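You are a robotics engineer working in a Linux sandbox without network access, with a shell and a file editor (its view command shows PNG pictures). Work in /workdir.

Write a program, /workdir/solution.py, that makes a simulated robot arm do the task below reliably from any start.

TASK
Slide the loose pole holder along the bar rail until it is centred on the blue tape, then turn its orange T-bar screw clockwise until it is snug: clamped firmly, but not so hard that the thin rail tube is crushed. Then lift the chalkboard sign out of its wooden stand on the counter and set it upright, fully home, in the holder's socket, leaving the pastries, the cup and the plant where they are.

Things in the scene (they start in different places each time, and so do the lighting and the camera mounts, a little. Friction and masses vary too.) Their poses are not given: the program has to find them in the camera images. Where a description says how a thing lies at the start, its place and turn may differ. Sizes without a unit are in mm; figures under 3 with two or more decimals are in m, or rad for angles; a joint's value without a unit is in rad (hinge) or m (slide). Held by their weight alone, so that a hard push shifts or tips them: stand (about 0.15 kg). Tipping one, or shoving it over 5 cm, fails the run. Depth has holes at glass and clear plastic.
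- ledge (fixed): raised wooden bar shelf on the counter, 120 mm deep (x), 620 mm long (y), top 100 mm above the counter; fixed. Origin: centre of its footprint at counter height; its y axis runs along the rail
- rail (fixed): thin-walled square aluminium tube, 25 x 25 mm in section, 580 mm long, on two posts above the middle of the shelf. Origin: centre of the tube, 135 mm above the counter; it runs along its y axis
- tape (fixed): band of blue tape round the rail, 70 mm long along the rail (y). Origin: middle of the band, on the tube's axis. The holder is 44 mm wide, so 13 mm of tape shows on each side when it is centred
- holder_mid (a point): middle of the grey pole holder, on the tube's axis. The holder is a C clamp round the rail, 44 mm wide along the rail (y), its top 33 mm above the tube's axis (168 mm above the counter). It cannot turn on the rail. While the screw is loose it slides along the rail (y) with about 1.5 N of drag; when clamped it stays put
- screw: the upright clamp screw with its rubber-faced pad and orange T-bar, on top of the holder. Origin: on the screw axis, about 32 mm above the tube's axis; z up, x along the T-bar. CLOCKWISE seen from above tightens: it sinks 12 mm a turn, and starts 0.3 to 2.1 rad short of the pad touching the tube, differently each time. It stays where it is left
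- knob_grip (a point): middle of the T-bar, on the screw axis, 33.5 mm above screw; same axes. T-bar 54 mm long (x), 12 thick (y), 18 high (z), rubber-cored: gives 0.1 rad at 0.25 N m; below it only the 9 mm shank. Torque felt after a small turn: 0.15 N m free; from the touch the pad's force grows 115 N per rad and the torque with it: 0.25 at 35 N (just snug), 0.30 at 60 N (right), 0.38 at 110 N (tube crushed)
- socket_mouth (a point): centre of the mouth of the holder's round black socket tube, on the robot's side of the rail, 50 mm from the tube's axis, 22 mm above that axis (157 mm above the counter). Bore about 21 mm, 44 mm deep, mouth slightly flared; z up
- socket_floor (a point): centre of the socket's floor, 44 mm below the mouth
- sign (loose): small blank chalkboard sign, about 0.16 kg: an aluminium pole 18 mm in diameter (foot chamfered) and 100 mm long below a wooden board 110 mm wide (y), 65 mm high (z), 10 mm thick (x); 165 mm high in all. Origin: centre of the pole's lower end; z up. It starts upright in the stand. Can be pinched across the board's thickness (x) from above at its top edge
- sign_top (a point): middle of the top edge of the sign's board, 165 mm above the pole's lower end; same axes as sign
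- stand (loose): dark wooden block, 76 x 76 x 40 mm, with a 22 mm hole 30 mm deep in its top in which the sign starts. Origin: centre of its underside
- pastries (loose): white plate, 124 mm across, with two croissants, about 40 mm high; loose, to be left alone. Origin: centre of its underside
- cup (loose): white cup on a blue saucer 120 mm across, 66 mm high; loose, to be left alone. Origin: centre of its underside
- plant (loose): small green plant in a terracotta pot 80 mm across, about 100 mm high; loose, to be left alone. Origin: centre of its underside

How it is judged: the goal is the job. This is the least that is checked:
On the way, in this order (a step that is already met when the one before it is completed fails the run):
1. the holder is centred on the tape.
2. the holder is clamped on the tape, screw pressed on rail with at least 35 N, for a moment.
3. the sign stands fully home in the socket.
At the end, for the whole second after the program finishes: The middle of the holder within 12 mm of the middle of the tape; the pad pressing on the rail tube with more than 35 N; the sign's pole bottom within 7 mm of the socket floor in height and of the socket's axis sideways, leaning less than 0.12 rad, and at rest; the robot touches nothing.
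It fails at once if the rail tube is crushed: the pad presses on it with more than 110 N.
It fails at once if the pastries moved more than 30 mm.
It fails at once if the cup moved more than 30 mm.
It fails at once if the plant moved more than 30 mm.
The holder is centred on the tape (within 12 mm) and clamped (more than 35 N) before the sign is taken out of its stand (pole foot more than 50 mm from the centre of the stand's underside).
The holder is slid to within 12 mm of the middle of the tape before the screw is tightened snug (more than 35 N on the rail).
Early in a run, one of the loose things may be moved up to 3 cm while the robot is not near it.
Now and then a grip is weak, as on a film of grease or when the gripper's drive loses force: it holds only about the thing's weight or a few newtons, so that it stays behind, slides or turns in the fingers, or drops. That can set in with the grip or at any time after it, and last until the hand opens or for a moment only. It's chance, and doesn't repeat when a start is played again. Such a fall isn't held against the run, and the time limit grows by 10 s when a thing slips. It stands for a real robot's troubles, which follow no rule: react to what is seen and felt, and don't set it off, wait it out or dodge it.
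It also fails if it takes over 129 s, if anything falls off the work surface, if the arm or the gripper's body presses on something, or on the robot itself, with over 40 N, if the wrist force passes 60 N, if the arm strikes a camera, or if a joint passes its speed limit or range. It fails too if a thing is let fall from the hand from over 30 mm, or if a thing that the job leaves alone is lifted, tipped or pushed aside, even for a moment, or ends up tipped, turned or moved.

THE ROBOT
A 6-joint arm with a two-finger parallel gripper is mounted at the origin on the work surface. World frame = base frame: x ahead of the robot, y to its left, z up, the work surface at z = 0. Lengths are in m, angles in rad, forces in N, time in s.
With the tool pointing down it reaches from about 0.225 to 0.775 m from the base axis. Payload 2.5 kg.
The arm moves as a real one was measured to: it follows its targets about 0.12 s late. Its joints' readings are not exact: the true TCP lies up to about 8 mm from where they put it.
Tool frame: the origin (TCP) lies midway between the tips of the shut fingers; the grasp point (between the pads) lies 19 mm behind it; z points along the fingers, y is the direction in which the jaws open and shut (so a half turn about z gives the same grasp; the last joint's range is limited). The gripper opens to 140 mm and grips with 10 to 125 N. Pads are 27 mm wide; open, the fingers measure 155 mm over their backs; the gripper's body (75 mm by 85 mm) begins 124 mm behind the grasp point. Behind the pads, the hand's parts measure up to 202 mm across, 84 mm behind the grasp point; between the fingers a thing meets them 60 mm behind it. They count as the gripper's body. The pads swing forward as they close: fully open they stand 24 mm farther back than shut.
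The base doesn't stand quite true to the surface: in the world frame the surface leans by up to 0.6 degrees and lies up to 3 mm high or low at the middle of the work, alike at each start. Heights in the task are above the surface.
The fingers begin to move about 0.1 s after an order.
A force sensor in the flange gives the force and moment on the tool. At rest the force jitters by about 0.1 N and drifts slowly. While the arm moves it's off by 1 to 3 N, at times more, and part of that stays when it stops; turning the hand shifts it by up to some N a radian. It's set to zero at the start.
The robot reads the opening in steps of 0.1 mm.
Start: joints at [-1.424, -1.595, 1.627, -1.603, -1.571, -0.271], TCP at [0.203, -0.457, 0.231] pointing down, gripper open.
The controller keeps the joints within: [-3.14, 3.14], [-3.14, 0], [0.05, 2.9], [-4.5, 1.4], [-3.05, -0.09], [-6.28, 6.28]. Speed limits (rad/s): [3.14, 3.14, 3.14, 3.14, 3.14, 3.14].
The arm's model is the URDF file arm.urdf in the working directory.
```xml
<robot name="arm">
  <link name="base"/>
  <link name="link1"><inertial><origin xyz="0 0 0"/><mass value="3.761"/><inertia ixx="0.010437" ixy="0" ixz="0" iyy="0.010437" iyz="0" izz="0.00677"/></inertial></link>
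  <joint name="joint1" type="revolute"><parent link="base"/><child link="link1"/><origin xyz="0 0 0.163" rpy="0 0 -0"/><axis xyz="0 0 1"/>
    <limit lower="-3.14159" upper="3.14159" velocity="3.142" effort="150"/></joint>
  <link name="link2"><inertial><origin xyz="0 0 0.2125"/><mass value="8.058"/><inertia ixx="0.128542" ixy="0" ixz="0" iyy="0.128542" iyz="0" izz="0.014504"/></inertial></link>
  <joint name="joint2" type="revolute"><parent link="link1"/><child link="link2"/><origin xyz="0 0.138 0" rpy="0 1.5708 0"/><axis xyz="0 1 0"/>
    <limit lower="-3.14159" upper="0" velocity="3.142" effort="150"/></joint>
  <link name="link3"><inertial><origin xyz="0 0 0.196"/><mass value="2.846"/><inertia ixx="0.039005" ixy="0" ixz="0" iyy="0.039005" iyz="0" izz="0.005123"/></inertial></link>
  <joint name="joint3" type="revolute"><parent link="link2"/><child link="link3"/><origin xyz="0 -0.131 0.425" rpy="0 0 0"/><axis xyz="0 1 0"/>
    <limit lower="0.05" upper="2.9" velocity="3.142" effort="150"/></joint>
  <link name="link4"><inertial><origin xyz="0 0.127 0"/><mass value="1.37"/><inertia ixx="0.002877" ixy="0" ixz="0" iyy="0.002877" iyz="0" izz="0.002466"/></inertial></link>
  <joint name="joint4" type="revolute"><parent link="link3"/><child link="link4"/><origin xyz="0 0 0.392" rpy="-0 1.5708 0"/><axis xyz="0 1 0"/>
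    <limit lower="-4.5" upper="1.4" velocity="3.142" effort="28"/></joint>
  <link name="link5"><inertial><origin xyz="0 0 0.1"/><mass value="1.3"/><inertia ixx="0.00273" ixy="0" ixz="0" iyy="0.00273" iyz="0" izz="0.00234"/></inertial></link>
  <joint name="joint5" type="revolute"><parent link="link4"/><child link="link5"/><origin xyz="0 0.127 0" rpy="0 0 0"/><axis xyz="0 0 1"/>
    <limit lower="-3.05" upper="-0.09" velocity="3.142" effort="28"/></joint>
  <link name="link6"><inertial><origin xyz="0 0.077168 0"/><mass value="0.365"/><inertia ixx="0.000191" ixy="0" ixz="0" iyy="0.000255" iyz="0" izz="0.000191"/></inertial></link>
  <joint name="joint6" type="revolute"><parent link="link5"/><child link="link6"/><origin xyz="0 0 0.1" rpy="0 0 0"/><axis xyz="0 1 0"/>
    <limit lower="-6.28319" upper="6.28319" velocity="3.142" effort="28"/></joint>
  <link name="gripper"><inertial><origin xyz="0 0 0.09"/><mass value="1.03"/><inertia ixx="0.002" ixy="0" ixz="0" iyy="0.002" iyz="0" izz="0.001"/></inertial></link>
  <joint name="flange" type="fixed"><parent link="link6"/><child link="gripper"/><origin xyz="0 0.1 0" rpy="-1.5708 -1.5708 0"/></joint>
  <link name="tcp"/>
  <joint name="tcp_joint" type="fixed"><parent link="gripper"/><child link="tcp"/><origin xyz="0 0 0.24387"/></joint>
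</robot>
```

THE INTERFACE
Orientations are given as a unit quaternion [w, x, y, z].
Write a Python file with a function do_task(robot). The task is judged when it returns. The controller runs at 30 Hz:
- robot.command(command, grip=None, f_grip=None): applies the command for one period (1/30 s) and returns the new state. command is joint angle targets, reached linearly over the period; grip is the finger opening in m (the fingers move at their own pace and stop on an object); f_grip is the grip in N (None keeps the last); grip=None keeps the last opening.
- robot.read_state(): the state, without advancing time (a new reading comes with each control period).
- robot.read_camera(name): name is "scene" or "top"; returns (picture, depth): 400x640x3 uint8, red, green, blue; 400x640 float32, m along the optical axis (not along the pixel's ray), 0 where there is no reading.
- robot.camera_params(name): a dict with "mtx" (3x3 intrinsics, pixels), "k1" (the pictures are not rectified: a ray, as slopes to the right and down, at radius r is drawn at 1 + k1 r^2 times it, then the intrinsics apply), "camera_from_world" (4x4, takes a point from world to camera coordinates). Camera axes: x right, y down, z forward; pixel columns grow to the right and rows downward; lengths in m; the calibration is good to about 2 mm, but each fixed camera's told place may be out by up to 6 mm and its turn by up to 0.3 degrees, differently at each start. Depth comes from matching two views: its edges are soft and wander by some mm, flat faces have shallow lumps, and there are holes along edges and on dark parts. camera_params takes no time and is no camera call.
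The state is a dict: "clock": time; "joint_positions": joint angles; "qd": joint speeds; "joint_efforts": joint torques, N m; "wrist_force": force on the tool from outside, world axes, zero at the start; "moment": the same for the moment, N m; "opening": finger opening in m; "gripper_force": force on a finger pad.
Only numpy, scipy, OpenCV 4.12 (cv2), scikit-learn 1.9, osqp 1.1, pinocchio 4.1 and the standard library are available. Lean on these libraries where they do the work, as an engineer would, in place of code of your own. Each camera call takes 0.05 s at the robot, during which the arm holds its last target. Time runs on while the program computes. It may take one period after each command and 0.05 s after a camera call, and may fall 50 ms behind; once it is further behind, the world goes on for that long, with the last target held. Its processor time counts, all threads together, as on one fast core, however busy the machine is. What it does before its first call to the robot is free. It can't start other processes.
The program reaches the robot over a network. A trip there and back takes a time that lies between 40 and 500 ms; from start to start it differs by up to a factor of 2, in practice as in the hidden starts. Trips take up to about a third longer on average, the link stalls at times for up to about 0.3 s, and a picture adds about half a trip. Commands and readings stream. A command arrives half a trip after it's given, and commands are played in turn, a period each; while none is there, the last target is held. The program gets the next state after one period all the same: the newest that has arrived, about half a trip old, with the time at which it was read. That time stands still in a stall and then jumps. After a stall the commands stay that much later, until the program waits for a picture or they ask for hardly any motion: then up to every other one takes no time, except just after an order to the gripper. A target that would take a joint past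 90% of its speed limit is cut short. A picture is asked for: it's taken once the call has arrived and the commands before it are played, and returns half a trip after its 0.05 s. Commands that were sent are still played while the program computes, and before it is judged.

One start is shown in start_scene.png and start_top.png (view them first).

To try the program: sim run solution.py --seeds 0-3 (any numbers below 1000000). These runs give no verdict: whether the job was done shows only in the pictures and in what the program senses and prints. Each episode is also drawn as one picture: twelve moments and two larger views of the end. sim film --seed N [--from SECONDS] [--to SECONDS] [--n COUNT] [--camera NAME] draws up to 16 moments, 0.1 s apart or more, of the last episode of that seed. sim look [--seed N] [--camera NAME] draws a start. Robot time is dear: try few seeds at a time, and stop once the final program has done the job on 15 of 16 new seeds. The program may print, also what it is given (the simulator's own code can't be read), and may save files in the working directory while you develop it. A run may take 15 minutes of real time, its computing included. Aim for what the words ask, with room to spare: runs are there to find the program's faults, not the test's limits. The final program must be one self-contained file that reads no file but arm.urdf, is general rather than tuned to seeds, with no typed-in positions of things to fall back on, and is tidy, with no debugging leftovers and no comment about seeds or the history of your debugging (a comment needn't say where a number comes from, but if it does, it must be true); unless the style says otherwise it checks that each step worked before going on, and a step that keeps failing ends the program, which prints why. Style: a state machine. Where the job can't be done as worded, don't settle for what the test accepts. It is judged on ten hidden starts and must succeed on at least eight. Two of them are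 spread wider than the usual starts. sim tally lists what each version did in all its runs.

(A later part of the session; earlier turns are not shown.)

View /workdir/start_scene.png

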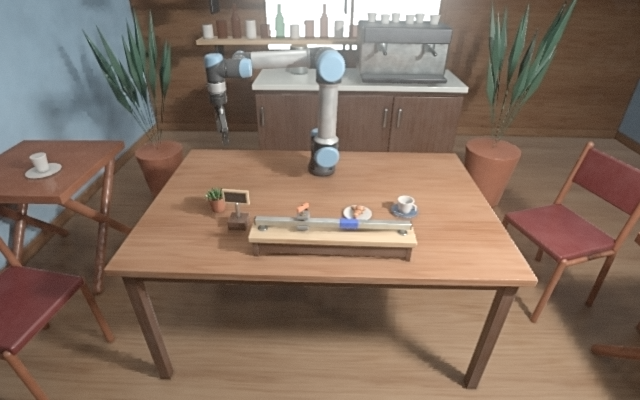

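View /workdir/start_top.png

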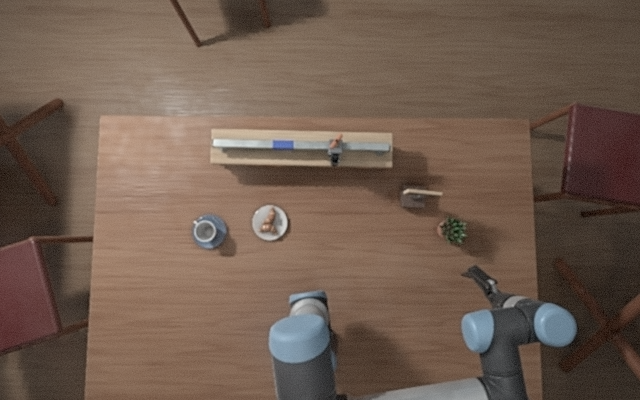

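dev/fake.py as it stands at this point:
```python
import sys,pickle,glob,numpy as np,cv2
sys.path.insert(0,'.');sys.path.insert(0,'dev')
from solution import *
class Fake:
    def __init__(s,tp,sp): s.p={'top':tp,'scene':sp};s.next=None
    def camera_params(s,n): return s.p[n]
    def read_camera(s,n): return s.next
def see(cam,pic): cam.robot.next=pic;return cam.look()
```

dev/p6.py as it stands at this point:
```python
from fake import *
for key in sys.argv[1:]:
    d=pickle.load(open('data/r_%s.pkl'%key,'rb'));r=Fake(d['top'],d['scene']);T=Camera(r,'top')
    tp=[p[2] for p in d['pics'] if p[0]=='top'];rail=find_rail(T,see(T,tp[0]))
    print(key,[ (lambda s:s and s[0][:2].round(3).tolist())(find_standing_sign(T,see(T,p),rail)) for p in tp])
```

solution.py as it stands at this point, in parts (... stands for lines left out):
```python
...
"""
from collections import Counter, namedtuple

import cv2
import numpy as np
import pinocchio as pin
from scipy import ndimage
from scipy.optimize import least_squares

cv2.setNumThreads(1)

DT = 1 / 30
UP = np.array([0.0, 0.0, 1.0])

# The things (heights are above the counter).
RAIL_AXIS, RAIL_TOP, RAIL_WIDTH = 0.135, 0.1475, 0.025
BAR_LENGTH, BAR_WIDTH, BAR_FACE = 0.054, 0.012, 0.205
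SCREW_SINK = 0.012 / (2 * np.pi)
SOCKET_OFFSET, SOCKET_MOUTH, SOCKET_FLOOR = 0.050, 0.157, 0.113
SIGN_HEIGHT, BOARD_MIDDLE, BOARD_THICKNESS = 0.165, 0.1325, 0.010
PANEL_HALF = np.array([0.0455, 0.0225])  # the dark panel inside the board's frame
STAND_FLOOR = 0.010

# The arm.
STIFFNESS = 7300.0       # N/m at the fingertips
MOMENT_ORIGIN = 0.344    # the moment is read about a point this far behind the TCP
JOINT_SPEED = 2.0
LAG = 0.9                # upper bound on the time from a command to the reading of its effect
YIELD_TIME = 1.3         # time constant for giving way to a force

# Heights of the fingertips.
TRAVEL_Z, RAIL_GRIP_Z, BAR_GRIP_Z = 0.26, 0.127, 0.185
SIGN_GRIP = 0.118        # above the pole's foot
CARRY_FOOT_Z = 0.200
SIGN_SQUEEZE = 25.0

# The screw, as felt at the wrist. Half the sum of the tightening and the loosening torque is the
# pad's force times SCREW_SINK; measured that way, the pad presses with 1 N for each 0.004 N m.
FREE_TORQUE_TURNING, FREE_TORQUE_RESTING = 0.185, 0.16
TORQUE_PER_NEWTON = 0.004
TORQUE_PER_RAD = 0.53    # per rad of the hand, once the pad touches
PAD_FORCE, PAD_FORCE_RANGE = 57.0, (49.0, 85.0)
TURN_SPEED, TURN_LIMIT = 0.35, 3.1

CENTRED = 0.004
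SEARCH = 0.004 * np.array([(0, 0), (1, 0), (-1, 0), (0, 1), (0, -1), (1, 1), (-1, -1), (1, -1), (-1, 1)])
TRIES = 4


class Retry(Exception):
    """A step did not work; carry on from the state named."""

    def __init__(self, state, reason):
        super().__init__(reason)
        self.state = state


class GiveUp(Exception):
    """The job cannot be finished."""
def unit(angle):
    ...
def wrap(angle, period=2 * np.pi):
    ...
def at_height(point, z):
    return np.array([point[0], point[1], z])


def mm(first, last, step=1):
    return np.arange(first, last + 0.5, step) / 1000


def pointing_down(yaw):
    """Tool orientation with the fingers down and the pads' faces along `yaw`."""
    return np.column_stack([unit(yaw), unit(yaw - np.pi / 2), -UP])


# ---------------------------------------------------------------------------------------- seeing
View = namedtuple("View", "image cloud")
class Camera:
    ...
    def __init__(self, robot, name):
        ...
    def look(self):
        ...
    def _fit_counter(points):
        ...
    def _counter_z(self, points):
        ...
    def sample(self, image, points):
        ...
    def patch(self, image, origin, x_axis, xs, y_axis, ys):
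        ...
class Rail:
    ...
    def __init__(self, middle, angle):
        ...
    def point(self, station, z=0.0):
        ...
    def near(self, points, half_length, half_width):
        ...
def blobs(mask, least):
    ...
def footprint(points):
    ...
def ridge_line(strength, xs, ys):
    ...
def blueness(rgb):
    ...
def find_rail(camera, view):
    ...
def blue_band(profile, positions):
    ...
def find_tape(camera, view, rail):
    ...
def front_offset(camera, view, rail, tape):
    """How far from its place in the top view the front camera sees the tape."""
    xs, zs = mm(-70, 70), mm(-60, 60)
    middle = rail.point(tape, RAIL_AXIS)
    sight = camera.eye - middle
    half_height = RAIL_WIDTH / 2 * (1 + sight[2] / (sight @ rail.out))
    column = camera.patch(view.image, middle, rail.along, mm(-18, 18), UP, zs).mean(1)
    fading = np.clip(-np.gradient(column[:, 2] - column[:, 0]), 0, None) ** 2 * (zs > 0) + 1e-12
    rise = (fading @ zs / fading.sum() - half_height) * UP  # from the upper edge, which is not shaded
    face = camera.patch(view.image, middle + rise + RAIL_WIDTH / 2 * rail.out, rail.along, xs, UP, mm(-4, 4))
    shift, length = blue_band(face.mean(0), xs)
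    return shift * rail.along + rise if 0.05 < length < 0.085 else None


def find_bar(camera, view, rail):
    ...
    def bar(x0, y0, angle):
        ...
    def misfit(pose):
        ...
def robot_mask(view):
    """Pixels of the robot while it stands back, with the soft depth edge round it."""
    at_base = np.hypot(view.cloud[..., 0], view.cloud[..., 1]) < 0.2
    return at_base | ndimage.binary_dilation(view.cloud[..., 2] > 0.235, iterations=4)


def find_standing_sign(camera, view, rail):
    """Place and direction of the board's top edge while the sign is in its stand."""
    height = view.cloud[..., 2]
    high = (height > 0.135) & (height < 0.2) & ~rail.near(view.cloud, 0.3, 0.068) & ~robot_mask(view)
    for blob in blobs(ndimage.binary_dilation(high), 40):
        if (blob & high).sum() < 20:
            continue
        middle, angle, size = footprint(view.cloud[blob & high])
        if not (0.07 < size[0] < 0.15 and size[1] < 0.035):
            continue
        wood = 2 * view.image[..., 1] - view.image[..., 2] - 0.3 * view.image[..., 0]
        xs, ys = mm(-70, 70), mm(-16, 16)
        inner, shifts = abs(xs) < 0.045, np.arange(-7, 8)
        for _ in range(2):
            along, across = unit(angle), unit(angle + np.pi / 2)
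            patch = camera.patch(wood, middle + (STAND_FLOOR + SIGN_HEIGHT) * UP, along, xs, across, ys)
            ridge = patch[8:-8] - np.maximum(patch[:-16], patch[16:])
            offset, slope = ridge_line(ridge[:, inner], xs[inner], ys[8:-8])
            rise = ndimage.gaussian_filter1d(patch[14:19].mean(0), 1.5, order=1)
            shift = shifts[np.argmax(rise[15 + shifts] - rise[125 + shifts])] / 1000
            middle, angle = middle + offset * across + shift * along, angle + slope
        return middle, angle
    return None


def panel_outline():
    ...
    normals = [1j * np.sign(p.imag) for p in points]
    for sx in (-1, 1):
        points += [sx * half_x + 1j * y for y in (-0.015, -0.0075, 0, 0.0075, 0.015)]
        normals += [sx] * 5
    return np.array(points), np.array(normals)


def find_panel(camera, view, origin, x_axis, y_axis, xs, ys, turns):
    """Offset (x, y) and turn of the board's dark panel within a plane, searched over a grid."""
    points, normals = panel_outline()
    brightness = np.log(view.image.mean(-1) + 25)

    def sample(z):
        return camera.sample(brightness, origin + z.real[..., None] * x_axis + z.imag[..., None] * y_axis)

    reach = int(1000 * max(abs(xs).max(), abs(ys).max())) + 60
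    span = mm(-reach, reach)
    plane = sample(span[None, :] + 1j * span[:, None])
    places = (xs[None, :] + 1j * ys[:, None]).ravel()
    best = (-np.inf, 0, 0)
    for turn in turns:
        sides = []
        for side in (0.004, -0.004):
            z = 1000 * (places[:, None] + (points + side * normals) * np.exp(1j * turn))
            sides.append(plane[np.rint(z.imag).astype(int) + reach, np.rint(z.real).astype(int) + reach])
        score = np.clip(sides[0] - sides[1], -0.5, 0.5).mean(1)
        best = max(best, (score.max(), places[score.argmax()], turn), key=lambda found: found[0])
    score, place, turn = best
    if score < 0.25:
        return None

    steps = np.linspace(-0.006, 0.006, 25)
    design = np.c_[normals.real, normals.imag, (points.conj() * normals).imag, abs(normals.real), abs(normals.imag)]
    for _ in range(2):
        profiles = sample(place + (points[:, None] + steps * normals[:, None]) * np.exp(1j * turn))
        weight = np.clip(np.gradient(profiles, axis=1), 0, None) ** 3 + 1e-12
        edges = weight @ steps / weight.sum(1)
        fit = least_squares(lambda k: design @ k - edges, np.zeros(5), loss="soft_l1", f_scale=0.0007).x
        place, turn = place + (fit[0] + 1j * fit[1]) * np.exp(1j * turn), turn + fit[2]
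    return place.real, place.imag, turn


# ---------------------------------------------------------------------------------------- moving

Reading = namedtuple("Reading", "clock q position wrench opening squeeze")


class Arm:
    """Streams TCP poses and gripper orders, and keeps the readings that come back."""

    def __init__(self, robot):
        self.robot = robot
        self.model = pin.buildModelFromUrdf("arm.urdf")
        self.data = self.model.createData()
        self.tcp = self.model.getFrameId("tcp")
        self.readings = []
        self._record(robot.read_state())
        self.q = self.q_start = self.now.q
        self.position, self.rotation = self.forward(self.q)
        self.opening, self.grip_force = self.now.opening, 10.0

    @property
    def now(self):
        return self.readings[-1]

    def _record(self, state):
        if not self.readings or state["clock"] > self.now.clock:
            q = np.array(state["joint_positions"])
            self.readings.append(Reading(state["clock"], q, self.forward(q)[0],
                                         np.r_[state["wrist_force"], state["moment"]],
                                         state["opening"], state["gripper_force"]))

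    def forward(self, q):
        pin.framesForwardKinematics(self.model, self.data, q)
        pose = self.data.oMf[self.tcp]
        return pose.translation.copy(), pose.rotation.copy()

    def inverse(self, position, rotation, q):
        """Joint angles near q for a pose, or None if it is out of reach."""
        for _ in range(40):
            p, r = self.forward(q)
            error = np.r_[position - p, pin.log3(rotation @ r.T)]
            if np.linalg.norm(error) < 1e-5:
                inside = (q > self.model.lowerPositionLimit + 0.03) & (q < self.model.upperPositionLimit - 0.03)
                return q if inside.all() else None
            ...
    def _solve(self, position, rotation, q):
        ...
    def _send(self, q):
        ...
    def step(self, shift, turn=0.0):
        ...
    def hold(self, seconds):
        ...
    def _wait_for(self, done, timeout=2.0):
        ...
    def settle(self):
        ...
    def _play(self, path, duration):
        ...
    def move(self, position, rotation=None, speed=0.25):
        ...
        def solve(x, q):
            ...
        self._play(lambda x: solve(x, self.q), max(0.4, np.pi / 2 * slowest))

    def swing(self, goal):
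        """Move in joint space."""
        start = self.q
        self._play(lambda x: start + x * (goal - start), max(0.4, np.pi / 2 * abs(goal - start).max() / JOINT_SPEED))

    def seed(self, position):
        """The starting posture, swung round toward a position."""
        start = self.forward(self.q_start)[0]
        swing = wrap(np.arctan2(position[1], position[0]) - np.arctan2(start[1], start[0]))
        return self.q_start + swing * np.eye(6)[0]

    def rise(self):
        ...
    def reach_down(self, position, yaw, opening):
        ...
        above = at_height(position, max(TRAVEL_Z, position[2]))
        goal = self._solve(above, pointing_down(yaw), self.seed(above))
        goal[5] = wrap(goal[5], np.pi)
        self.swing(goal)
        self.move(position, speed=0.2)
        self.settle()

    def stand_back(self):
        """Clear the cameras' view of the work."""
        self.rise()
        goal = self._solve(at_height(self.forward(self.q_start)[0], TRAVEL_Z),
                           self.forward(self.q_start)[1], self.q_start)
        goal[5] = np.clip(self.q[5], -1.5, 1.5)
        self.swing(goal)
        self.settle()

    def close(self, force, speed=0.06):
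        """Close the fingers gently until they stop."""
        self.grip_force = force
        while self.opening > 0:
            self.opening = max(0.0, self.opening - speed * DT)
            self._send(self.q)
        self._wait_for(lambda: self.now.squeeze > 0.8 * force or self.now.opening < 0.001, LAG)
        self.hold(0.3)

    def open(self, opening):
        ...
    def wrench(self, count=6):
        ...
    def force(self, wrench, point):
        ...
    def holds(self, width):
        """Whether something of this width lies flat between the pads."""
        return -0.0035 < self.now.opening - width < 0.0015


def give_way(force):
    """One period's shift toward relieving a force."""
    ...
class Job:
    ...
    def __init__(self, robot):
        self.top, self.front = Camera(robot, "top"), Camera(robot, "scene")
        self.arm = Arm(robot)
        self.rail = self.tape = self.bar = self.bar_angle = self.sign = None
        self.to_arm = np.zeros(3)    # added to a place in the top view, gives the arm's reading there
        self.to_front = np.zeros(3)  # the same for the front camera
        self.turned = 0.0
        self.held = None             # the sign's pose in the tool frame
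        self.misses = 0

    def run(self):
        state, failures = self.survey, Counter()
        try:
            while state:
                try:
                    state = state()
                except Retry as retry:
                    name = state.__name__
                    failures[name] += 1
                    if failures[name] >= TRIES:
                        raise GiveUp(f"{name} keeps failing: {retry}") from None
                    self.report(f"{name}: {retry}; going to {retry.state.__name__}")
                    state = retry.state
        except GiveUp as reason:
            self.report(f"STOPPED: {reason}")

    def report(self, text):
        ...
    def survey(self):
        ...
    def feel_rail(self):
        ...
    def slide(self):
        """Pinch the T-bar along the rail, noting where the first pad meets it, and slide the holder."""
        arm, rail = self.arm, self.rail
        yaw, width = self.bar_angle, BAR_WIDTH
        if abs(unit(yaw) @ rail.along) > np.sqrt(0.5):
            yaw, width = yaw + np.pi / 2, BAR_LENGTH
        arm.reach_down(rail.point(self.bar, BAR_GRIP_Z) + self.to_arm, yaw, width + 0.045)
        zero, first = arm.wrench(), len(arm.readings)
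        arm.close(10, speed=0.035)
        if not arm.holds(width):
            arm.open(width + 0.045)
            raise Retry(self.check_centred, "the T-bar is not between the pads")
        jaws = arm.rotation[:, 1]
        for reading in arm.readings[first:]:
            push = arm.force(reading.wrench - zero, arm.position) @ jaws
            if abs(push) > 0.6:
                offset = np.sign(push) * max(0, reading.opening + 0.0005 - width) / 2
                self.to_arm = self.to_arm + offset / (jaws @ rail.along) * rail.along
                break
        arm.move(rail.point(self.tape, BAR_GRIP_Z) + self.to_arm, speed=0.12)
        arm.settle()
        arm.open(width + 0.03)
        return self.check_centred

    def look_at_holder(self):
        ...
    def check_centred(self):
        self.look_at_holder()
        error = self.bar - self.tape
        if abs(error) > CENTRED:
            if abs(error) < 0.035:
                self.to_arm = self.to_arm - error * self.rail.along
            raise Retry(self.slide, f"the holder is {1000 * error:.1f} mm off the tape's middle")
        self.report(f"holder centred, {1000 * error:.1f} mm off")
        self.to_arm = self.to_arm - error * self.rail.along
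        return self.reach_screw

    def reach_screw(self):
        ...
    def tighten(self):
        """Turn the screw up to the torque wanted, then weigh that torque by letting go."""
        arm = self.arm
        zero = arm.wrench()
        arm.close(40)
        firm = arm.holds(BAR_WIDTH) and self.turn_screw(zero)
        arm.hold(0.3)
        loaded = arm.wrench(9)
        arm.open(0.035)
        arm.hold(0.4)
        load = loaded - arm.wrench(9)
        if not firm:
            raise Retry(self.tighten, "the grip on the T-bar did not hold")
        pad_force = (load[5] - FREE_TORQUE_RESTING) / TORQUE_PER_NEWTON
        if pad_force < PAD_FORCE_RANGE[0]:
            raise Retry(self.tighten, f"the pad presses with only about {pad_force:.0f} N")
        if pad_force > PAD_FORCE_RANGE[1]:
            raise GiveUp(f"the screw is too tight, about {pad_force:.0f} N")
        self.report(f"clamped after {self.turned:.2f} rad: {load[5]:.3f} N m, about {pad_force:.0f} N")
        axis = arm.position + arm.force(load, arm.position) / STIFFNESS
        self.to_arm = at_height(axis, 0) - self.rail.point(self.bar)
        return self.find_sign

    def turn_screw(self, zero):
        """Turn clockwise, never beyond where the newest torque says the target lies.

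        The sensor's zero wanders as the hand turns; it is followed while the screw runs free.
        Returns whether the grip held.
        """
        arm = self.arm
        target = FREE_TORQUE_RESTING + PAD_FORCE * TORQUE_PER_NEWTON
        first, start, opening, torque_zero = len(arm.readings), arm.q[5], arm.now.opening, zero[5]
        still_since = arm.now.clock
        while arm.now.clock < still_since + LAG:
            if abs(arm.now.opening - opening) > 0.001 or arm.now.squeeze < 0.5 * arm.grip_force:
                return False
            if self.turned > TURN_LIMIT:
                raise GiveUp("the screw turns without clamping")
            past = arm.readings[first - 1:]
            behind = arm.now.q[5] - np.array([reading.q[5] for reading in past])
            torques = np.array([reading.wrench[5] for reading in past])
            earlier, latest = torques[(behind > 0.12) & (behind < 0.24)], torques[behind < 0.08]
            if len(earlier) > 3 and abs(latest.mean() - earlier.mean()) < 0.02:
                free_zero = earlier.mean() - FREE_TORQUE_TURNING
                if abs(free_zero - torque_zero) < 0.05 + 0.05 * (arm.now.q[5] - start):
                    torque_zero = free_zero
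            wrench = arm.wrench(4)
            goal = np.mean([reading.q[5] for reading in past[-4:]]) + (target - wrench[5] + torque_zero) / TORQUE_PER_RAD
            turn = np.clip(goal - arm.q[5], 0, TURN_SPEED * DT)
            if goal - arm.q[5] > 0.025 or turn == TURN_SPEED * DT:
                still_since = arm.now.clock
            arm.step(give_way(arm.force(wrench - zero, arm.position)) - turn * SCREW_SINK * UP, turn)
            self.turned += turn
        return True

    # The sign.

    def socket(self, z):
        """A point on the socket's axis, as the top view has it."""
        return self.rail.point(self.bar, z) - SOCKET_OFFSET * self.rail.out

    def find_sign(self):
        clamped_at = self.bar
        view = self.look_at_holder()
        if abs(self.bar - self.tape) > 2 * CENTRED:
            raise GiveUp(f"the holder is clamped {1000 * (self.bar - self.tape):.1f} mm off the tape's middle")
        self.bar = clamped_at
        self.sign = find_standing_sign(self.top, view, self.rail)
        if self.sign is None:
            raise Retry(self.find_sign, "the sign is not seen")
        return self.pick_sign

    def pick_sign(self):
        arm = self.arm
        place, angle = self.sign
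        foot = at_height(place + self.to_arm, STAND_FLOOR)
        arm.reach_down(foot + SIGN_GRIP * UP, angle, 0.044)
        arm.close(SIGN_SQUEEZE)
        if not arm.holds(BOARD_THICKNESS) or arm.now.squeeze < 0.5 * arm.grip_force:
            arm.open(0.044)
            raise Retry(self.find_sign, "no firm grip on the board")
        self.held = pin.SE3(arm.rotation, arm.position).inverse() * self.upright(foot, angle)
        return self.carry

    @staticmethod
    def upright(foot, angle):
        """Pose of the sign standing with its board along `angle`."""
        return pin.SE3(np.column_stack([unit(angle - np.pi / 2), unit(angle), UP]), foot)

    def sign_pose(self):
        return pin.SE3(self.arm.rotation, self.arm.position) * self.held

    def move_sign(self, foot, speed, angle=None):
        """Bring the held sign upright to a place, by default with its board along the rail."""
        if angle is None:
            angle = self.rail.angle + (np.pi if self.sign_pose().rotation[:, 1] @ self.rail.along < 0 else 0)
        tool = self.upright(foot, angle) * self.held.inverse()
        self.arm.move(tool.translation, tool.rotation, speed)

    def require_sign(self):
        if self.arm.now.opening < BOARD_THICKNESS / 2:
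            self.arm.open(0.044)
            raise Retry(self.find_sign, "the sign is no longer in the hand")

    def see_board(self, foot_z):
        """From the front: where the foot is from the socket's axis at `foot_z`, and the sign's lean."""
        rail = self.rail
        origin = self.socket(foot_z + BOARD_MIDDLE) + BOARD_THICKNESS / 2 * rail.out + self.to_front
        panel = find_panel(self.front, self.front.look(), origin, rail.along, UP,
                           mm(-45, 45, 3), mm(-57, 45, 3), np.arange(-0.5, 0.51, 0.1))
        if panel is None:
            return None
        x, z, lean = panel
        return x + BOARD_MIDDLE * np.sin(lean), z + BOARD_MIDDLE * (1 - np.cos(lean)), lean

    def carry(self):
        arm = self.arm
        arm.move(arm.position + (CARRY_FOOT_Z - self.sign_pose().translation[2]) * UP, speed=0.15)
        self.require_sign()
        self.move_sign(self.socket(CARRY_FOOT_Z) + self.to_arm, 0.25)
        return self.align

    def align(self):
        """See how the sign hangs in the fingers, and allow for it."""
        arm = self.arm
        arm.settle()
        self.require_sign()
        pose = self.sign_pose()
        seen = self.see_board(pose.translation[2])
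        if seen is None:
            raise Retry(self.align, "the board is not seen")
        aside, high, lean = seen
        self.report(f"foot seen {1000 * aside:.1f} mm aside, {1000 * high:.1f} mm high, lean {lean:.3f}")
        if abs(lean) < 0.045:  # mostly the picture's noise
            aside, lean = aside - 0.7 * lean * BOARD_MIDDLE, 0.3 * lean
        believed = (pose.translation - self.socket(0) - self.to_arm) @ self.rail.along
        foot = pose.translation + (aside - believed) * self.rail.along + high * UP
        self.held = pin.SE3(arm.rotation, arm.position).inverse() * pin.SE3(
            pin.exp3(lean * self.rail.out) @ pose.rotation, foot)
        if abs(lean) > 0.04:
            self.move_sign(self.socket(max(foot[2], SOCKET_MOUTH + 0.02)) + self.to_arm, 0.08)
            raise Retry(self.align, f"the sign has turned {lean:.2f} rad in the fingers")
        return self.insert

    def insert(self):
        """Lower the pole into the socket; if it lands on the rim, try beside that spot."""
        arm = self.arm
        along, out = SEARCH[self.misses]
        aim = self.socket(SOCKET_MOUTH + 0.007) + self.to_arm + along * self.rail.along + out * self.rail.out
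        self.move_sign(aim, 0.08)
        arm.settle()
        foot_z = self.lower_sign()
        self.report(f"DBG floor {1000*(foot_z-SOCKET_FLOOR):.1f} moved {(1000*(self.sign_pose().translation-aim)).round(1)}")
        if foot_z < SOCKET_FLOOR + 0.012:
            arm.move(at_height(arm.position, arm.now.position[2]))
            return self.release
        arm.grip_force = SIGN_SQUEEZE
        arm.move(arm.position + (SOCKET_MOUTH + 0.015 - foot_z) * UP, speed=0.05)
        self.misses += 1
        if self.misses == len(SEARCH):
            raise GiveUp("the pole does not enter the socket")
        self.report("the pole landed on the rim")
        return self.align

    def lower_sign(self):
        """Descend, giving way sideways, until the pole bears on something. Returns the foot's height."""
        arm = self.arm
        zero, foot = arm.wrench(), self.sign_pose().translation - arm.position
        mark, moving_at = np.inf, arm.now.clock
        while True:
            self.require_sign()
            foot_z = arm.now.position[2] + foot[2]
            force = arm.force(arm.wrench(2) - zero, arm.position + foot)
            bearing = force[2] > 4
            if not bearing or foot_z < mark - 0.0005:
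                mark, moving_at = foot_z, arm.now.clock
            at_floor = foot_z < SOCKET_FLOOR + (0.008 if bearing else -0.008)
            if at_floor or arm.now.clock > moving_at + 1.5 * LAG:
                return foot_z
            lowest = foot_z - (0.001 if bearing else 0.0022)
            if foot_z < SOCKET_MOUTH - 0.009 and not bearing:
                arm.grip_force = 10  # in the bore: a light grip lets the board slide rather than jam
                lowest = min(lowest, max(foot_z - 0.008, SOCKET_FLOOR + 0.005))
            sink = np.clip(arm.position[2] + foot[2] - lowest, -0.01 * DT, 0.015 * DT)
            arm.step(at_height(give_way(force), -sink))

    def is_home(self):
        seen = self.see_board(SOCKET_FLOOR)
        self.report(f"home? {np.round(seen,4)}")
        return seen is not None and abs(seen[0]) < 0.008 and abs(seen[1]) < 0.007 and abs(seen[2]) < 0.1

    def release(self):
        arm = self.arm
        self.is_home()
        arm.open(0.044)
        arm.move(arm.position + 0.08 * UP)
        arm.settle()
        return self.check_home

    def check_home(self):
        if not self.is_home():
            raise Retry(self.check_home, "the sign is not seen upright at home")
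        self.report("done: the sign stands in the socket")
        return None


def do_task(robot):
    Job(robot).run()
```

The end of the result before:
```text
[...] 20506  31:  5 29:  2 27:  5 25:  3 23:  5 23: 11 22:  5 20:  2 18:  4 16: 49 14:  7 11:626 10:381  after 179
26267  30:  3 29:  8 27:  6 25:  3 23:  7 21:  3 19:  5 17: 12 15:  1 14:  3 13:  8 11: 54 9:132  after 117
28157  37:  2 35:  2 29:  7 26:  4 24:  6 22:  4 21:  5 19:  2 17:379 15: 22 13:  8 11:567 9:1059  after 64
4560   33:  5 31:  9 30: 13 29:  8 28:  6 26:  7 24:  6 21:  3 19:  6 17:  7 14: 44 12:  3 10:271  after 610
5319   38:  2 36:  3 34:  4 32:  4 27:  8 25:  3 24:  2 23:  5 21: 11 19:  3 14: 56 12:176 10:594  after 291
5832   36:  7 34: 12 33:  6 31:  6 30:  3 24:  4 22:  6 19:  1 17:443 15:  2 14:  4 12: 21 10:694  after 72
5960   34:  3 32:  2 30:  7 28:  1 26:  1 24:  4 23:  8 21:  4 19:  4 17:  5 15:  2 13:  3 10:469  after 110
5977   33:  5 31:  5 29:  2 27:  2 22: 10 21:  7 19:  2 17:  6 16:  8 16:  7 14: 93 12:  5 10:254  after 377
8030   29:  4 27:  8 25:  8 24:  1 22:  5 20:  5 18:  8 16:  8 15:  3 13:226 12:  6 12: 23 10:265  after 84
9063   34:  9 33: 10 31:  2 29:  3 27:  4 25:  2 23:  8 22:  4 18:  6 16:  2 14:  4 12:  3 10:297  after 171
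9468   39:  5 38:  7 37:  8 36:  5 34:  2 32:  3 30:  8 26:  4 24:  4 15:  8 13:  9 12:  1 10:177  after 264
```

```bash
cd /workdir; python3 - <<'E'
s=open('solution.py').read()
def rep(a,b):
    global s
    assert s.count(a)==1,(s.count(a),a)
    s=s.replace(a,b)
def between(a,b,new):
    global s
    i=s.index(a);j=s.index(b,i);s=s[:i]+new+s[j:]
rep("from scipy.optimize import least_squares\n","from scipy.optimize import least_squares\nfrom scipy.spatial import cKDTree\n")
rep("STAND_FLOOR = 0.010\n","POLE_WIDTH = 0.018\nSTAND_FLOOR, STAND_TOP = 0.010, 0.040\n")
between("# Heights of the fingertips.","# The screw, as felt",'''PAD_WIDTH = 0.027

# Heights of the fingertips: above the counter, and for the sign above its foot.
TRAVEL_Z, RAIL_GRIP_Z, BAR_GRIP_Z = 0.26, 0.127, 0.185
BOARD_GRIP, POLE_GRIP = 0.118, 0.070
CARRY_FOOT_Z = 0.200
SIGN_OPENING = 0.040

''')
rep("to a force\n\nPAD_WIDTH","to a force\nTOUCH_FORCE, TOUCH_LEAD = 4.0, 0.0022  # when feeling downward: what counts as contact; how far to command ahead\nPAD_WIDTH")
between("SEARCH =","\n\n\nclass Retry",'''SEARCH = 0.0045 * np.array([(0, 0), (1, 0), (-1, 0), (2, 0), (-2, 0), (0, 1), (0, -1)])  # along the pads, the jaws
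TRIES = 5''')
rep("    rise = (fading @ zs / fading.sum() - half_height) * UP  # from the upper edge, which is not shaded\n",
"    upper_edge = fading @ zs / fading.sum() - 0.002  # the lower edge may be in shade; colour bleeds by 2 mm\n    rise = (upper_edge - half_height) * UP\n")
rep("view.cloud[..., 1]) < 0.2\n","view.cloud[..., 1]) < 0.235\n")
rep('''        if not (0.07 < size[0] < 0.15 and size[1] < 0.035):
            continue
''','''        on_stand = (abs(height - STAND_TOP) < 0.01) & (np.linalg.norm((view.cloud - middle)[..., :2], axis=-1) < 0.05)
        if not (0.07 < size[0] < 0.15 and size[1] < 0.035 and on_stand.sum() > 60):
            continue
''')
rep('''def find_panel(camera, view, origin, x_axis, y_axis, xs, ys, turns):
    """Offset (x, y) and turn of the board's dark panel within a plane, searched over a grid."""''','''def find_panel(camera, view, origin, x_axis, y_axis, places, turns):
    """Offset (x, y) and turn of the board's dark panel within a plane, searched from places x + iy."""''')
rep("int(1000 * max(abs(xs).max(), abs(ys).max())) + 60","int(1000 * abs(places).max()) + 60")
rep("    places = (xs[None, :] + 1j * ys[:, None]).ravel()\n","")
rep('''    return place.real, place.imag, turn

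''','''    return place.real, place.imag, turn


def smooth_height(view):
    return cv2.medianBlur(np.nan_to_num(view.cloud[..., 2]).astype(np.float32), 5)


def find_lying_sign(camera, view, near):
    """The pole's foot, and the heading from there to the board, if the sign lies flat on the counter."""
    height = smooth_height(view)
    origin = at_height(near, (POLE_WIDTH + BOARD_THICKNESS) / 2)
    offsets = (view.cloud - origin)[(height > 0.005) & (height < 0.025) & ~robot_mask(view)]
    places = offsets[:, 0] + 1j * offsets[:, 1]
    places = places[abs(places) < 0.45]
    panel = len(places) and find_panel(camera, view, origin, unit(0), unit(np.pi / 2), places, np.arange(0, np.pi, 0.1))
    if not panel:
        return None
    middle = origin + np.array([panel[0], panel[1], 0])
    for heading in (panel[2] + np.pi / 2, panel[2] - np.pi / 2):
        foot, along, across = middle - BOARD_MIDDLE * unit(heading), unit(heading), unit(heading + np.pi / 2)
        board = camera.patch(height, middle, along, mm(-20, 20, 4), across, mm(-40, 40, 4))
        pole = np.median(camera.patch(height, foot, along, mm(15, 85, 4), across, mm(-20, 20, 20)), axis=1)
        if np.percentile(board, 90) < 0.028 and pole[1] < 0.03 and pole[1] - max(pole[0], pole[2]) > 0.005:
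            return at_height(foot, POLE_WIDTH / 2), heading
    return None


def obstacles_round(view, foot, heading):
    """Points on everything that stands on the counter, except the lying sign."""
    along, across = (view.cloud - foot) @ unit(heading), abs((view.cloud - foot) @ unit(heading + np.pi / 2))
    sign = (along > -0.01) & (along < SIGN_HEIGHT + 0.01) & (across < np.where(along < 0.09, 0.018, 0.065))
    height = smooth_height(view)
    return view.cloud[(height > np.where(sign, 0.03, 0.009)) & np.isfinite(along) & ~robot_mask(view)]


def hand_fits(obstacles, position, rotation):
    """Whether the part-open hand can come down to a pose without meeting an obstacle."""
    behind = mm(0, 400, 10)
    half_x = np.interp(behind, [0, 0.06, 0.13, 0.145, 0.3, 0.4], [0.014, 0.016, 0.02, 0.04, 0.045, 0.075])
    half_y = np.interp(behind, [0, 0.055, 0.1, 0.16, 0.18, 0.3, 0.4], [0.03, 0.035, 0.075, 0.085, 0.05, 0.05, 0.075])
    hand = position + np.vstack([np.c_[x * half_x, y * half_y, -behind]
                                 for x in (-1, 0, 1) for y in np.linspace(-1, 1, 11)]) @ rotation.T
    pairs = cKDTree(hand[:, :2]).sparse_distance_matrix(cKDTree(obstacles[:, :2]), 0.01, output_type="ndarray")
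    return bool(np.all(hand[pairs["i"], 2] > obstacles[pairs["j"], 2] + 0.008))

''')
between("def pointing_down","\n\n# ------",'''def pointing_down(yaw, pitch=0.0):
    """Tool orientation: pads' faces along `yaw`, fingers down but tipped that way by `pitch`."""
    return np.column_stack([unit(yaw), unit(yaw - np.pi / 2), -UP]) @ pin.exp3(np.array([0, pitch, 0.0]))


def sign_frame(foot, across, upward=UP):
    """Pose of the sign from its foot and the directions of its board's width and of its pole."""
    return pin.SE3(np.column_stack([np.cross(across, upward), across, upward]), foot)
''')
between("    def seed(self","    def stand_back",'''    def _seed(self, position):
        """The starting posture, swung round toward a position."""
        start = self.forward(self.q_start)[0]
        swing = wrap(np.arctan2(position[1], position[0]) - np.arctan2(start[1], start[0]))
        return self.q_start + swing * np.eye(6)[0]

    def can_tip(self, position, yaw, pitch, heights):
        """Whether the hand can tip over a place and then take these heights, well clear of folding up."""
        q = self._seed(position)
        poses = [(heights[0], part * pitch) for part in np.linspace(0, 1, 5)] + [(z, pitch) for z in heights]
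        for z, tip in poses:
            rotation = pointing_down(yaw, tip)
            q = self.inverse(at_height(position, z), rotation, q)
            if q is None or not 0.25 < q[2] < 2.65:
                return False
            q[5] = wrap(q[5])
        return np.linalg.norm((position - MOMENT_ORIGIN * rotation[:, 2])[:2]) > 0.21

    def rise(self):
        if self.position[2] < TRAVEL_Z - 0.02:
            self.move(at_height(self.position, TRAVEL_Z), speed=0.3)

    def travel(self, position, yaw, symmetry=np.pi):
        """Swing to a position above the things, fingers down."""
        self.rise()
        goal = self._solve(position, pointing_down(yaw), self._seed(position))
        goal[5] = wrap(goal[5], symmetry)
        self.swing(goal)

    def reach_down(self, position, yaw, opening):
        self.rise()
        self.opening = opening
        self.travel(at_height(position, TRAVEL_Z), yaw)
        self.move(position, speed=0.2)
        self.settle()

    def touch_down(self, lowest):
        """Feel downward. Returns the TCP's height at the touch, or None."""
        zero = self.wrench()
        while self.wrench(2)[2] - zero[2] < TOUCH_FORCE:
            if self.now.position[2] < lowest:
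                return None
            self.step(-np.clip(self.position[2] - self.now.position[2] + TOUCH_LEAD, 0, 0.01 * DT) * UP)
        return self.now.position[2]

''')
rep('''    def close(self, force, speed=0.06):''','''    def close(self, force, speed=0.035):''')
rep('''        self.hold(0.3)

    def open''','''        self.hold(0.35)

    def open''')
rep('''        return -0.0035 < self.now.opening - width < 0.0015
''','''        return -0.0035 < self.now.opening - width < 0.0015

    def is_firm(self):
        return self.now.squeeze > 0.8 * self.grip_force
''')
between("        self.rail = self.tape = self.bar","    def run(self)",'''        self.rail = None
        self.tape = self.bar = None  # stations along the rail
        self.bar_angle = None
        self.to_arm = np.zeros(3)    # added to a place in the top view, gives the arm's reading there
        self.to_front = None         # the same for the front camera
        self.let_go_at = None        # where the hand last left the T-bar
        self.turned = 0.0
        self.sign = None             # place and direction of the sign, as last seen
        self.rescue_tilt = None
        self.held = None             # the sign's pose in the tool frame
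        self.squeeze = None
        self.board_angle = None      # direction the board is to have in the socket
        self.misses = 0

''')
between("        arm.reach_down(rail.point(self.bar, BAR_GRIP_Z) + self.to_arm, yaw","        jaws =",'''        arm.reach_down(rail.point(self.bar, BAR_GRIP_Z) + self.to_arm, yaw, width + 0.065)
        zero, first, self.let_go_at = arm.wrench(), len(arm.readings), None
        arm.close(10)
        if not arm.holds(width):
            arm.open(width + 0.065)
            raise Retry(self.check_centred, "the T-bar is not between the pads")
''')
rep('''        arm.settle()
        arm.open(width + 0.03)
''','''        arm.settle()
        if arm.holds(width):
            self.let_go_at = arm.position
        arm.open(width + 0.03)
''')
between("        error = self.bar - self.tape\n","        return self.reach_screw",'''        if self.let_go_at is not None:
            unexplained = self.let_go_at - self.to_arm - self.rail.point(self.bar)
            self.to_arm = self.to_arm + (unexplained @ self.rail.along) * self.rail.along
        error = self.bar - self.tape
        if abs(error) > CENTRED:
            raise Retry(self.slide, f"the holder is {1000 * error:.1f} mm off the tape's middle")
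        self.report(f"holder centred, {1000 * error:.1f} mm off")
''')
rep("        arm.close(40)\n","        arm.close(40, speed=0.06)\n")
rep("or arm.now.squeeze < 0.5 * arm.grip_force:\n                return False","or not arm.is_firm():\n                return False")
between("    def find_sign(self)","def do_task",'''    def find_sign(self):
        clamped_at = self.bar
        view = self.look_at_holder()
        if abs(self.bar - self.tape) > 2 * CENTRED:
            raise GiveUp(f"the holder is clamped {1000 * (self.bar - self.tape):.1f} mm off the tape's middle")
        self.bar = clamped_at
        standing = find_standing_sign(self.top, view, self.rail)
        if standing:
            self.sign = standing
            return self.reach_sign
        if self.held is not None:
            if self.is_home(self.see_board(SOCKET_FLOOR)):
                return self.check_home
            lying = find_lying_sign(self.top, view, (self.sign[0] + self.socket(0)) / 2)
            if lying:
                self.sign = lying
                self.plan_rescue(obstacles_round(view, *lying))
                return self.reach_pole
        raise Retry(self.find_sign, "the sign is seen neither in its stand nor flat on the counter")

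    def reach_sign(self):
        place, angle = self.sign
        self.arm.reach_down(at_height(place + self.to_arm, STAND_FLOOR + BOARD_GRIP), angle, SIGN_OPENING)
        return self.grip_board

    def grip_sign(self, width, squeeze, foot, across, upward, retry):
        arm = self.arm
        arm.close(squeeze)
        found, firm = arm.holds(width), arm.is_firm()
        if not (found and firm):
            arm.open(SIGN_OPENING)
            raise Retry(retry, "the grip is weak") if found else Retry(self.find_sign, "the sign is not in the hand")
        self.held = pin.SE3(arm.rotation, arm.position).inverse() * sign_frame(foot, across, upward)
        self.squeeze, self.misses = squeeze, 0

    def grip_board(self):
        foot = self.arm.position - BOARD_GRIP * UP
        self.grip_sign(BOARD_THICKNESS, 25, foot, unit(self.sign[1]), UP, self.grip_board)
        self.board_angle = self.rail.angle
        return self.carry

    def carry(self):
        arm = self.arm
        arm.move(arm.position + (CARRY_FOOT_Z - self.sign_pose().translation[2]) * UP, speed=0.15)
        self.require_sign()
        self.move_sign(self.socket(CARRY_FOOT_Z) + self.to_arm, 0.25)
        return self.align

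    # A fallen sign is taken by its pole, with the hand tilted so that it can be stood up again.

    def plan_rescue(self, obstacles):
        foot, heading = self.sign
        grip = foot + POLE_GRIP * unit(heading)
        heights = [CARRY_FOOT_Z + POLE_GRIP, SOCKET_FLOOR + POLE_GRIP]
        for turn in (0, 0.5, -0.5):
            for tilt in (0.6, 0.45, 0.75, 0.3):
                angle = self.rail.angle + turn
                if (self.arm.can_tip(grip, heading, -tilt, [TRAVEL_Z, 0.12, 0])
                        and self.arm.can_tip(self.socket(0), angle - np.pi / 2, np.pi / 2 - tilt, heights)
                        and hand_fits(obstacles, grip, pointing_down(heading, -tilt))):
                    self.rescue_tilt, self.board_angle = tilt, angle
                    return
        raise GiveUp("the sign has fallen where the hand cannot take it and stand it up")

    def reach_pole(self):
        arm = self.arm
        foot, heading = self.sign
        grip = foot + POLE_GRIP * unit(heading) + self.to_arm
        corner = PAD_WIDTH / 2 * np.sin(self.rescue_tilt)
        arm.opening = SIGN_OPENING
        arm.travel(at_height(grip, TRAVEL_Z), heading, 2 * np.pi)
        arm.move(arm.position, pointing_down(heading, -self.rescue_tilt))
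        arm.move(at_height(grip, corner + 0.012), speed=0.2)
        arm.settle()
        touch = arm.touch_down(corner - 0.015)
        if touch is None:
            raise Retry(self.find_sign, "the counter is not felt")
        arm.move(at_height(grip, touch + 0.0025))
        return self.grip_pole

    def grip_pole(self):
        arm, heading = self.arm, self.sign[1]
        counter = arm.position[2] - 0.0015 - PAD_WIDTH / 2 * np.sin(self.rescue_tilt)
        foot = at_height(arm.position - POLE_GRIP * unit(heading), counter + POLE_WIDTH / 2)
        self.grip_sign(POLE_WIDTH, 50, foot, unit(heading + np.pi / 2), unit(heading), self.grip_pole)
        return self.stand_up

    def stand_up(self):
        arm, height = self.arm, CARRY_FOOT_Z + POLE_GRIP
        arm.move(at_height(arm.position, height), speed=0.2)
        self.require_sign()
        arm.move(arm.position, pointing_down(self.sign[1]))
        arm.travel(self.socket(height) + self.to_arm, self.board_angle - np.pi / 2, 2 * np.pi)
        self.move_sign(self.socket(CARRY_FOOT_Z) + self.to_arm, 0.25)
        return self.align

    # Into the socket.

    def sign_pose(self):
        return pin.SE3(self.arm.rotation, self.arm.position) * self.held

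    def move_sign(self, foot, speed):
        """Bring the held sign upright to a place."""
        across = unit(self.board_angle)
        if self.sign_pose().rotation[:, 1] @ across < 0:
            across = -across
        tool = sign_frame(foot, across) * self.held.inverse()
        self.arm.move(tool.translation, tool.rotation, speed)

    def require_sign(self):
        if self.arm.now.opening < BOARD_THICKNESS / 2:
            self.let_go()
            raise Retry(self.find_sign, "the sign has slipped out of the hand")

    def let_go(self):
        arm = self.arm
        arm.open(SIGN_OPENING)
        if self.sign_pose().translation[2] < CARRY_FOOT_Z - 0.01:
            arm.move(arm.position - 0.08 * arm.rotation[:, 2])

    def see_board(self, foot_z):
        """From the front: how far aside and how high the foot is from the socket's axis at `foot_z`, and the lean."""
        origin = (self.socket(foot_z + BOARD_MIDDLE) + self.to_front
                  + BOARD_THICKNESS / 2 * unit(self.board_angle - np.pi / 2))
        places = (mm(-45, 45, 3)[None, :] + 1j * mm(-60, 60, 3)[:, None]).ravel()
        panel = find_panel(self.front, self.front.look(), origin, unit(self.board_angle), UP,
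                           places, np.arange(-0.6, 0.61, 0.1))
        if panel is None:
            return None
        x, z, lean = panel
        return x + BOARD_MIDDLE * np.sin(lean), z + BOARD_MIDDLE * (1 - np.cos(lean)), lean

    @staticmethod
    def is_home(seen):
        return seen is not None and abs(seen[0]) < 0.01 and abs(seen[1]) < 0.007 and abs(seen[2]) < 0.1

    def align(self):
        """See how the sign hangs in the fingers, and allow for it."""
        arm, across = self.arm, unit(self.board_angle)
        arm.settle()
        self.require_sign()
        pose = self.sign_pose()
        seen = self.see_board(pose.translation[2])
        if seen is None:
            raise Retry(self.align, "the board is not seen")
        aside, high, lean = seen
        self.report(f"foot seen {1000 * aside:.1f} mm aside, {1000 * high:.1f} mm high, lean {lean:.3f}")
        if abs(lean) < 0.045:  # mostly the picture's noise
            aside, lean = aside - 0.7 * lean * BOARD_MIDDLE, 0.3 * lean
        believed = (pose.translation - self.socket(0) - self.to_arm) @ across
        foot = pose.translation + (aside - believed) * across + high * UP
        self.held = pin.SE3(arm.rotation, arm.position).inverse() * pin.SE3(
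            pin.exp3(lean * np.cross(across, UP)) @ pose.rotation, foot)
        if foot[2] < SOCKET_MOUTH + 0.01:
            arm.move(arm.position + (SOCKET_MOUTH + 0.02 - foot[2]) * UP, speed=0.08)
        if abs(lean) > 0.04:
            self.move_sign(self.socket(max(foot[2], SOCKET_MOUTH + 0.02)) + self.to_arm, 0.08)
            raise Retry(self.align, f"the sign has turned {lean:.2f} rad in the fingers")
        return self.insert

    def insert(self):
        """Lower the pole into the socket; if it lands on the rim, try beside that spot."""
        arm = self.arm
        jaws = arm.rotation[:, 1]
        aside = SEARCH[self.misses] @ np.array([np.cross(UP, jaws), jaws])
        self.move_sign(self.socket(SOCKET_MOUTH + 0.007) + self.to_arm + at_height(aside, 0), 0.08)
        arm.settle()
        foot_z = self.lower_sign()
        arm.move(at_height(arm.position, arm.now.position[2]))
        seen = self.see_board(SOCKET_FLOOR)
        self.report(f"DBG floor {1000*(foot_z-SOCKET_FLOOR):.1f} at {(1000*(self.sign_pose().translation-self.socket(0)-self.to_arm)).round(1)} {seen and np.round(seen,4)}")
        if (seen[1] if seen else foot_z - SOCKET_FLOOR) < 0.015:
            self.let_go()
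            return self.check_home
        self.misses += 1
        if self.misses == len(SEARCH):
            raise GiveUp("the pole does not enter the socket")
        self.report("the pole did not go in; trying beside that spot")
        arm.grip_force = self.squeeze
        arm.move(arm.position + (SOCKET_MOUTH + 0.015 - foot_z) * UP, speed=0.05)
        return self.align

    def lower_sign(self):
        """Descend, giving way sideways, until the pole bears on something. Returns the foot's height."""
        arm = self.arm
        zero, foot = arm.wrench(), self.sign_pose().translation - arm.position
        mark, moving_at = np.inf, arm.now.clock
        while True:
            self.require_sign()
            foot_z = arm.now.position[2] + foot[2]
            force = arm.force(arm.wrench(2) - zero, arm.position + foot)
            bearing = force[2] > TOUCH_FORCE
            if foot_z < mark - 0.0005:
                mark, moving_at = foot_z, arm.now.clock
            at_floor = foot_z < SOCKET_FLOOR + (0.006 if bearing else -0.01)
            if at_floor or arm.now.clock > moving_at + (1.5 if bearing else 3) * LAG:
                return foot_z
            lowest = foot_z - (TOUCH_LEAD / 2 if bearing else TOUCH_LEAD)
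            if foot_z < SOCKET_MOUTH - 0.009 and not bearing:
                arm.grip_force = 10  # in the bore: a light grip lets the sign slide rather than jam
                lowest = min(lowest, max(foot_z - 0.008, SOCKET_FLOOR + 0.006))
            sink = np.clip(arm.position[2] + foot[2] - lowest, -0.01 * DT, 0.015 * DT)
            arm.step(at_height(give_way(force), -sink))

    def check_home(self):
        self.arm.settle()
        seen = self.see_board(SOCKET_FLOOR)
        if not self.is_home(seen):
            raise Retry(self.find_sign, "the sign is not seen upright and home")
        self.report(f"done: the sign stands in the socket, its foot seen {1000 * seen[0]:.1f} mm aside "
                    f"and {1000 * seen[1]:.1f} mm high, leaning {seen[2]:.3f} rad")
        return None


''')
open('solution.py','w').write(s)
E
cat > dev/p6.py <<'E'
from fake import *
import time
Fake.read_state=lambda s:dict(clock=0,joint_positions=np.array([-1.424304,-1.5945,1.6272,-1.6035,-1.5708,-0.271308]),wrist_force=np.zeros(3),moment=np.zeros(3),opening=.14,gripper_force=0)
for key in sys.argv[1:]:
    d=pickle.load(open('data/r_%s.pkl'%key,'rb'));r=Fake(d['top'],d['scene']);j=Job(r);T=j.top
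    tp=[p[2] for p in d['pics'] if p[0]=='top'];rail=j.rail=find_rail(T,see(T,tp[0]));j.bar=d['bar']
    st=[find_standing_sign(T,see(T,p),rail) for p in tp]
    print(key,[s and s[0][:2].round(3).tolist() for s in st])
    for p in tp[2:4]:
        v=see(T,p);t=time.time();ly=j.sign=find_lying_sign(T,v,(st[0][0]+j.socket(0))/2);print('  ',ly,round(time.time()-t,2))
        if ly:
            print('   ',(1000*T.patch(smooth_height(v),ly[0],unit(ly[1]),mm(10,160,15),UP,np.zeros(1))).round())
            try: j.plan_rescue(obstacles_round(v,*ly));print('   ',j.rescue_tilt,j.board_angle-rail.angle,round(time.time()-t,2))
            except GiveUp as e: print('   ',e)
a=j.arm
for r0,r1 in ((.5,.78),(.3,.5),(.3,.78)):
    p=[np.array([r,0,.26]) for r in (r0,r1)];q=[a.inverse(x,pointing_down(0),a._seed(x)) for x in p]
    print(r0,r1,[round(a.forward(q[0]+x*(q[1]-q[0]))[0][2],3) for x in np.linspace(0,1,5)])
E
python3 dev/p6.py 1185 12830 26267 8030 14269
```

```text
1185 [[0.371, 0.284], [0.371, 0.284], [0.371, 0.284], None, None, None, None, None]
   None 0.19
   (array([0.39068794, 0.19297867, 0.009     ]), np.float64(3.4575407276573333)) 0.15
    [[18. 17. 17. 17. 16. 16. 16. 16. 13. 12.  5.]]
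    the sign has fallen where the hand cannot take it and stand it up
12830 [[0.521, 0.177], [0.52, 0.176], [0.521, 0.177], None, None, None, None, None]
   None 0.15
   (array([0.57984424, 0.10156754, 0.009     ]), np.float64(4.362092668571666)) 0.14
    [[21. 21. 21. 17. 15. 12. 15. 11.  9. 11. 10.]]
    the sign has fallen where the hand cannot take it and stand it up
26267 [[0.453, -0.309], [0.453, -0.309], [0.453, -0.31], None, None, None, None, None, None]
   None 0.13
   None 0.11
8030 [[0.315, -0.279], [0.315, -0.277], [0.315, -0.278], None, None, None, None]
   None 0.13
   (array([ 0.3540934 , -0.02149355,  0.009     ]), np.float64(2.479086113667857)) 0.14
    [[19. 21. 16. 16. 15. 15. 16. 14. 13. 12.  5.]]
    the sign has fallen where the hand cannot take it and stand it up
14269 [[0.446, 0.185], [0.446, 0.185], [0.445, 0.184], None, None, None, None]
   None 0.15
   (array([0.2403229 , 0.12265615, 0.009     ]), np.float64(-0.1948920405735053)) 0.14
    [[16. 19. 17. 15. 15. 14. 15. 15. 12.  9.  8.]]
    0.6 0.5000000000000002 0.17
0.5 0.78 [np.float64(0.26), np.float64(0.286), np.float64(0.294), np.float64(0.285), np.float64(0.26)]
0.3 0.5 [np.float64(0.26), np.float64(0.27), np.float64(0.273), np.float64(0.27), np.float64(0.26)]
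0.3 0.78 [np.float64(0.26), np.float64(0.328), np.float64(0.35), np.float64(0.326), np.float64(0.26)]
```

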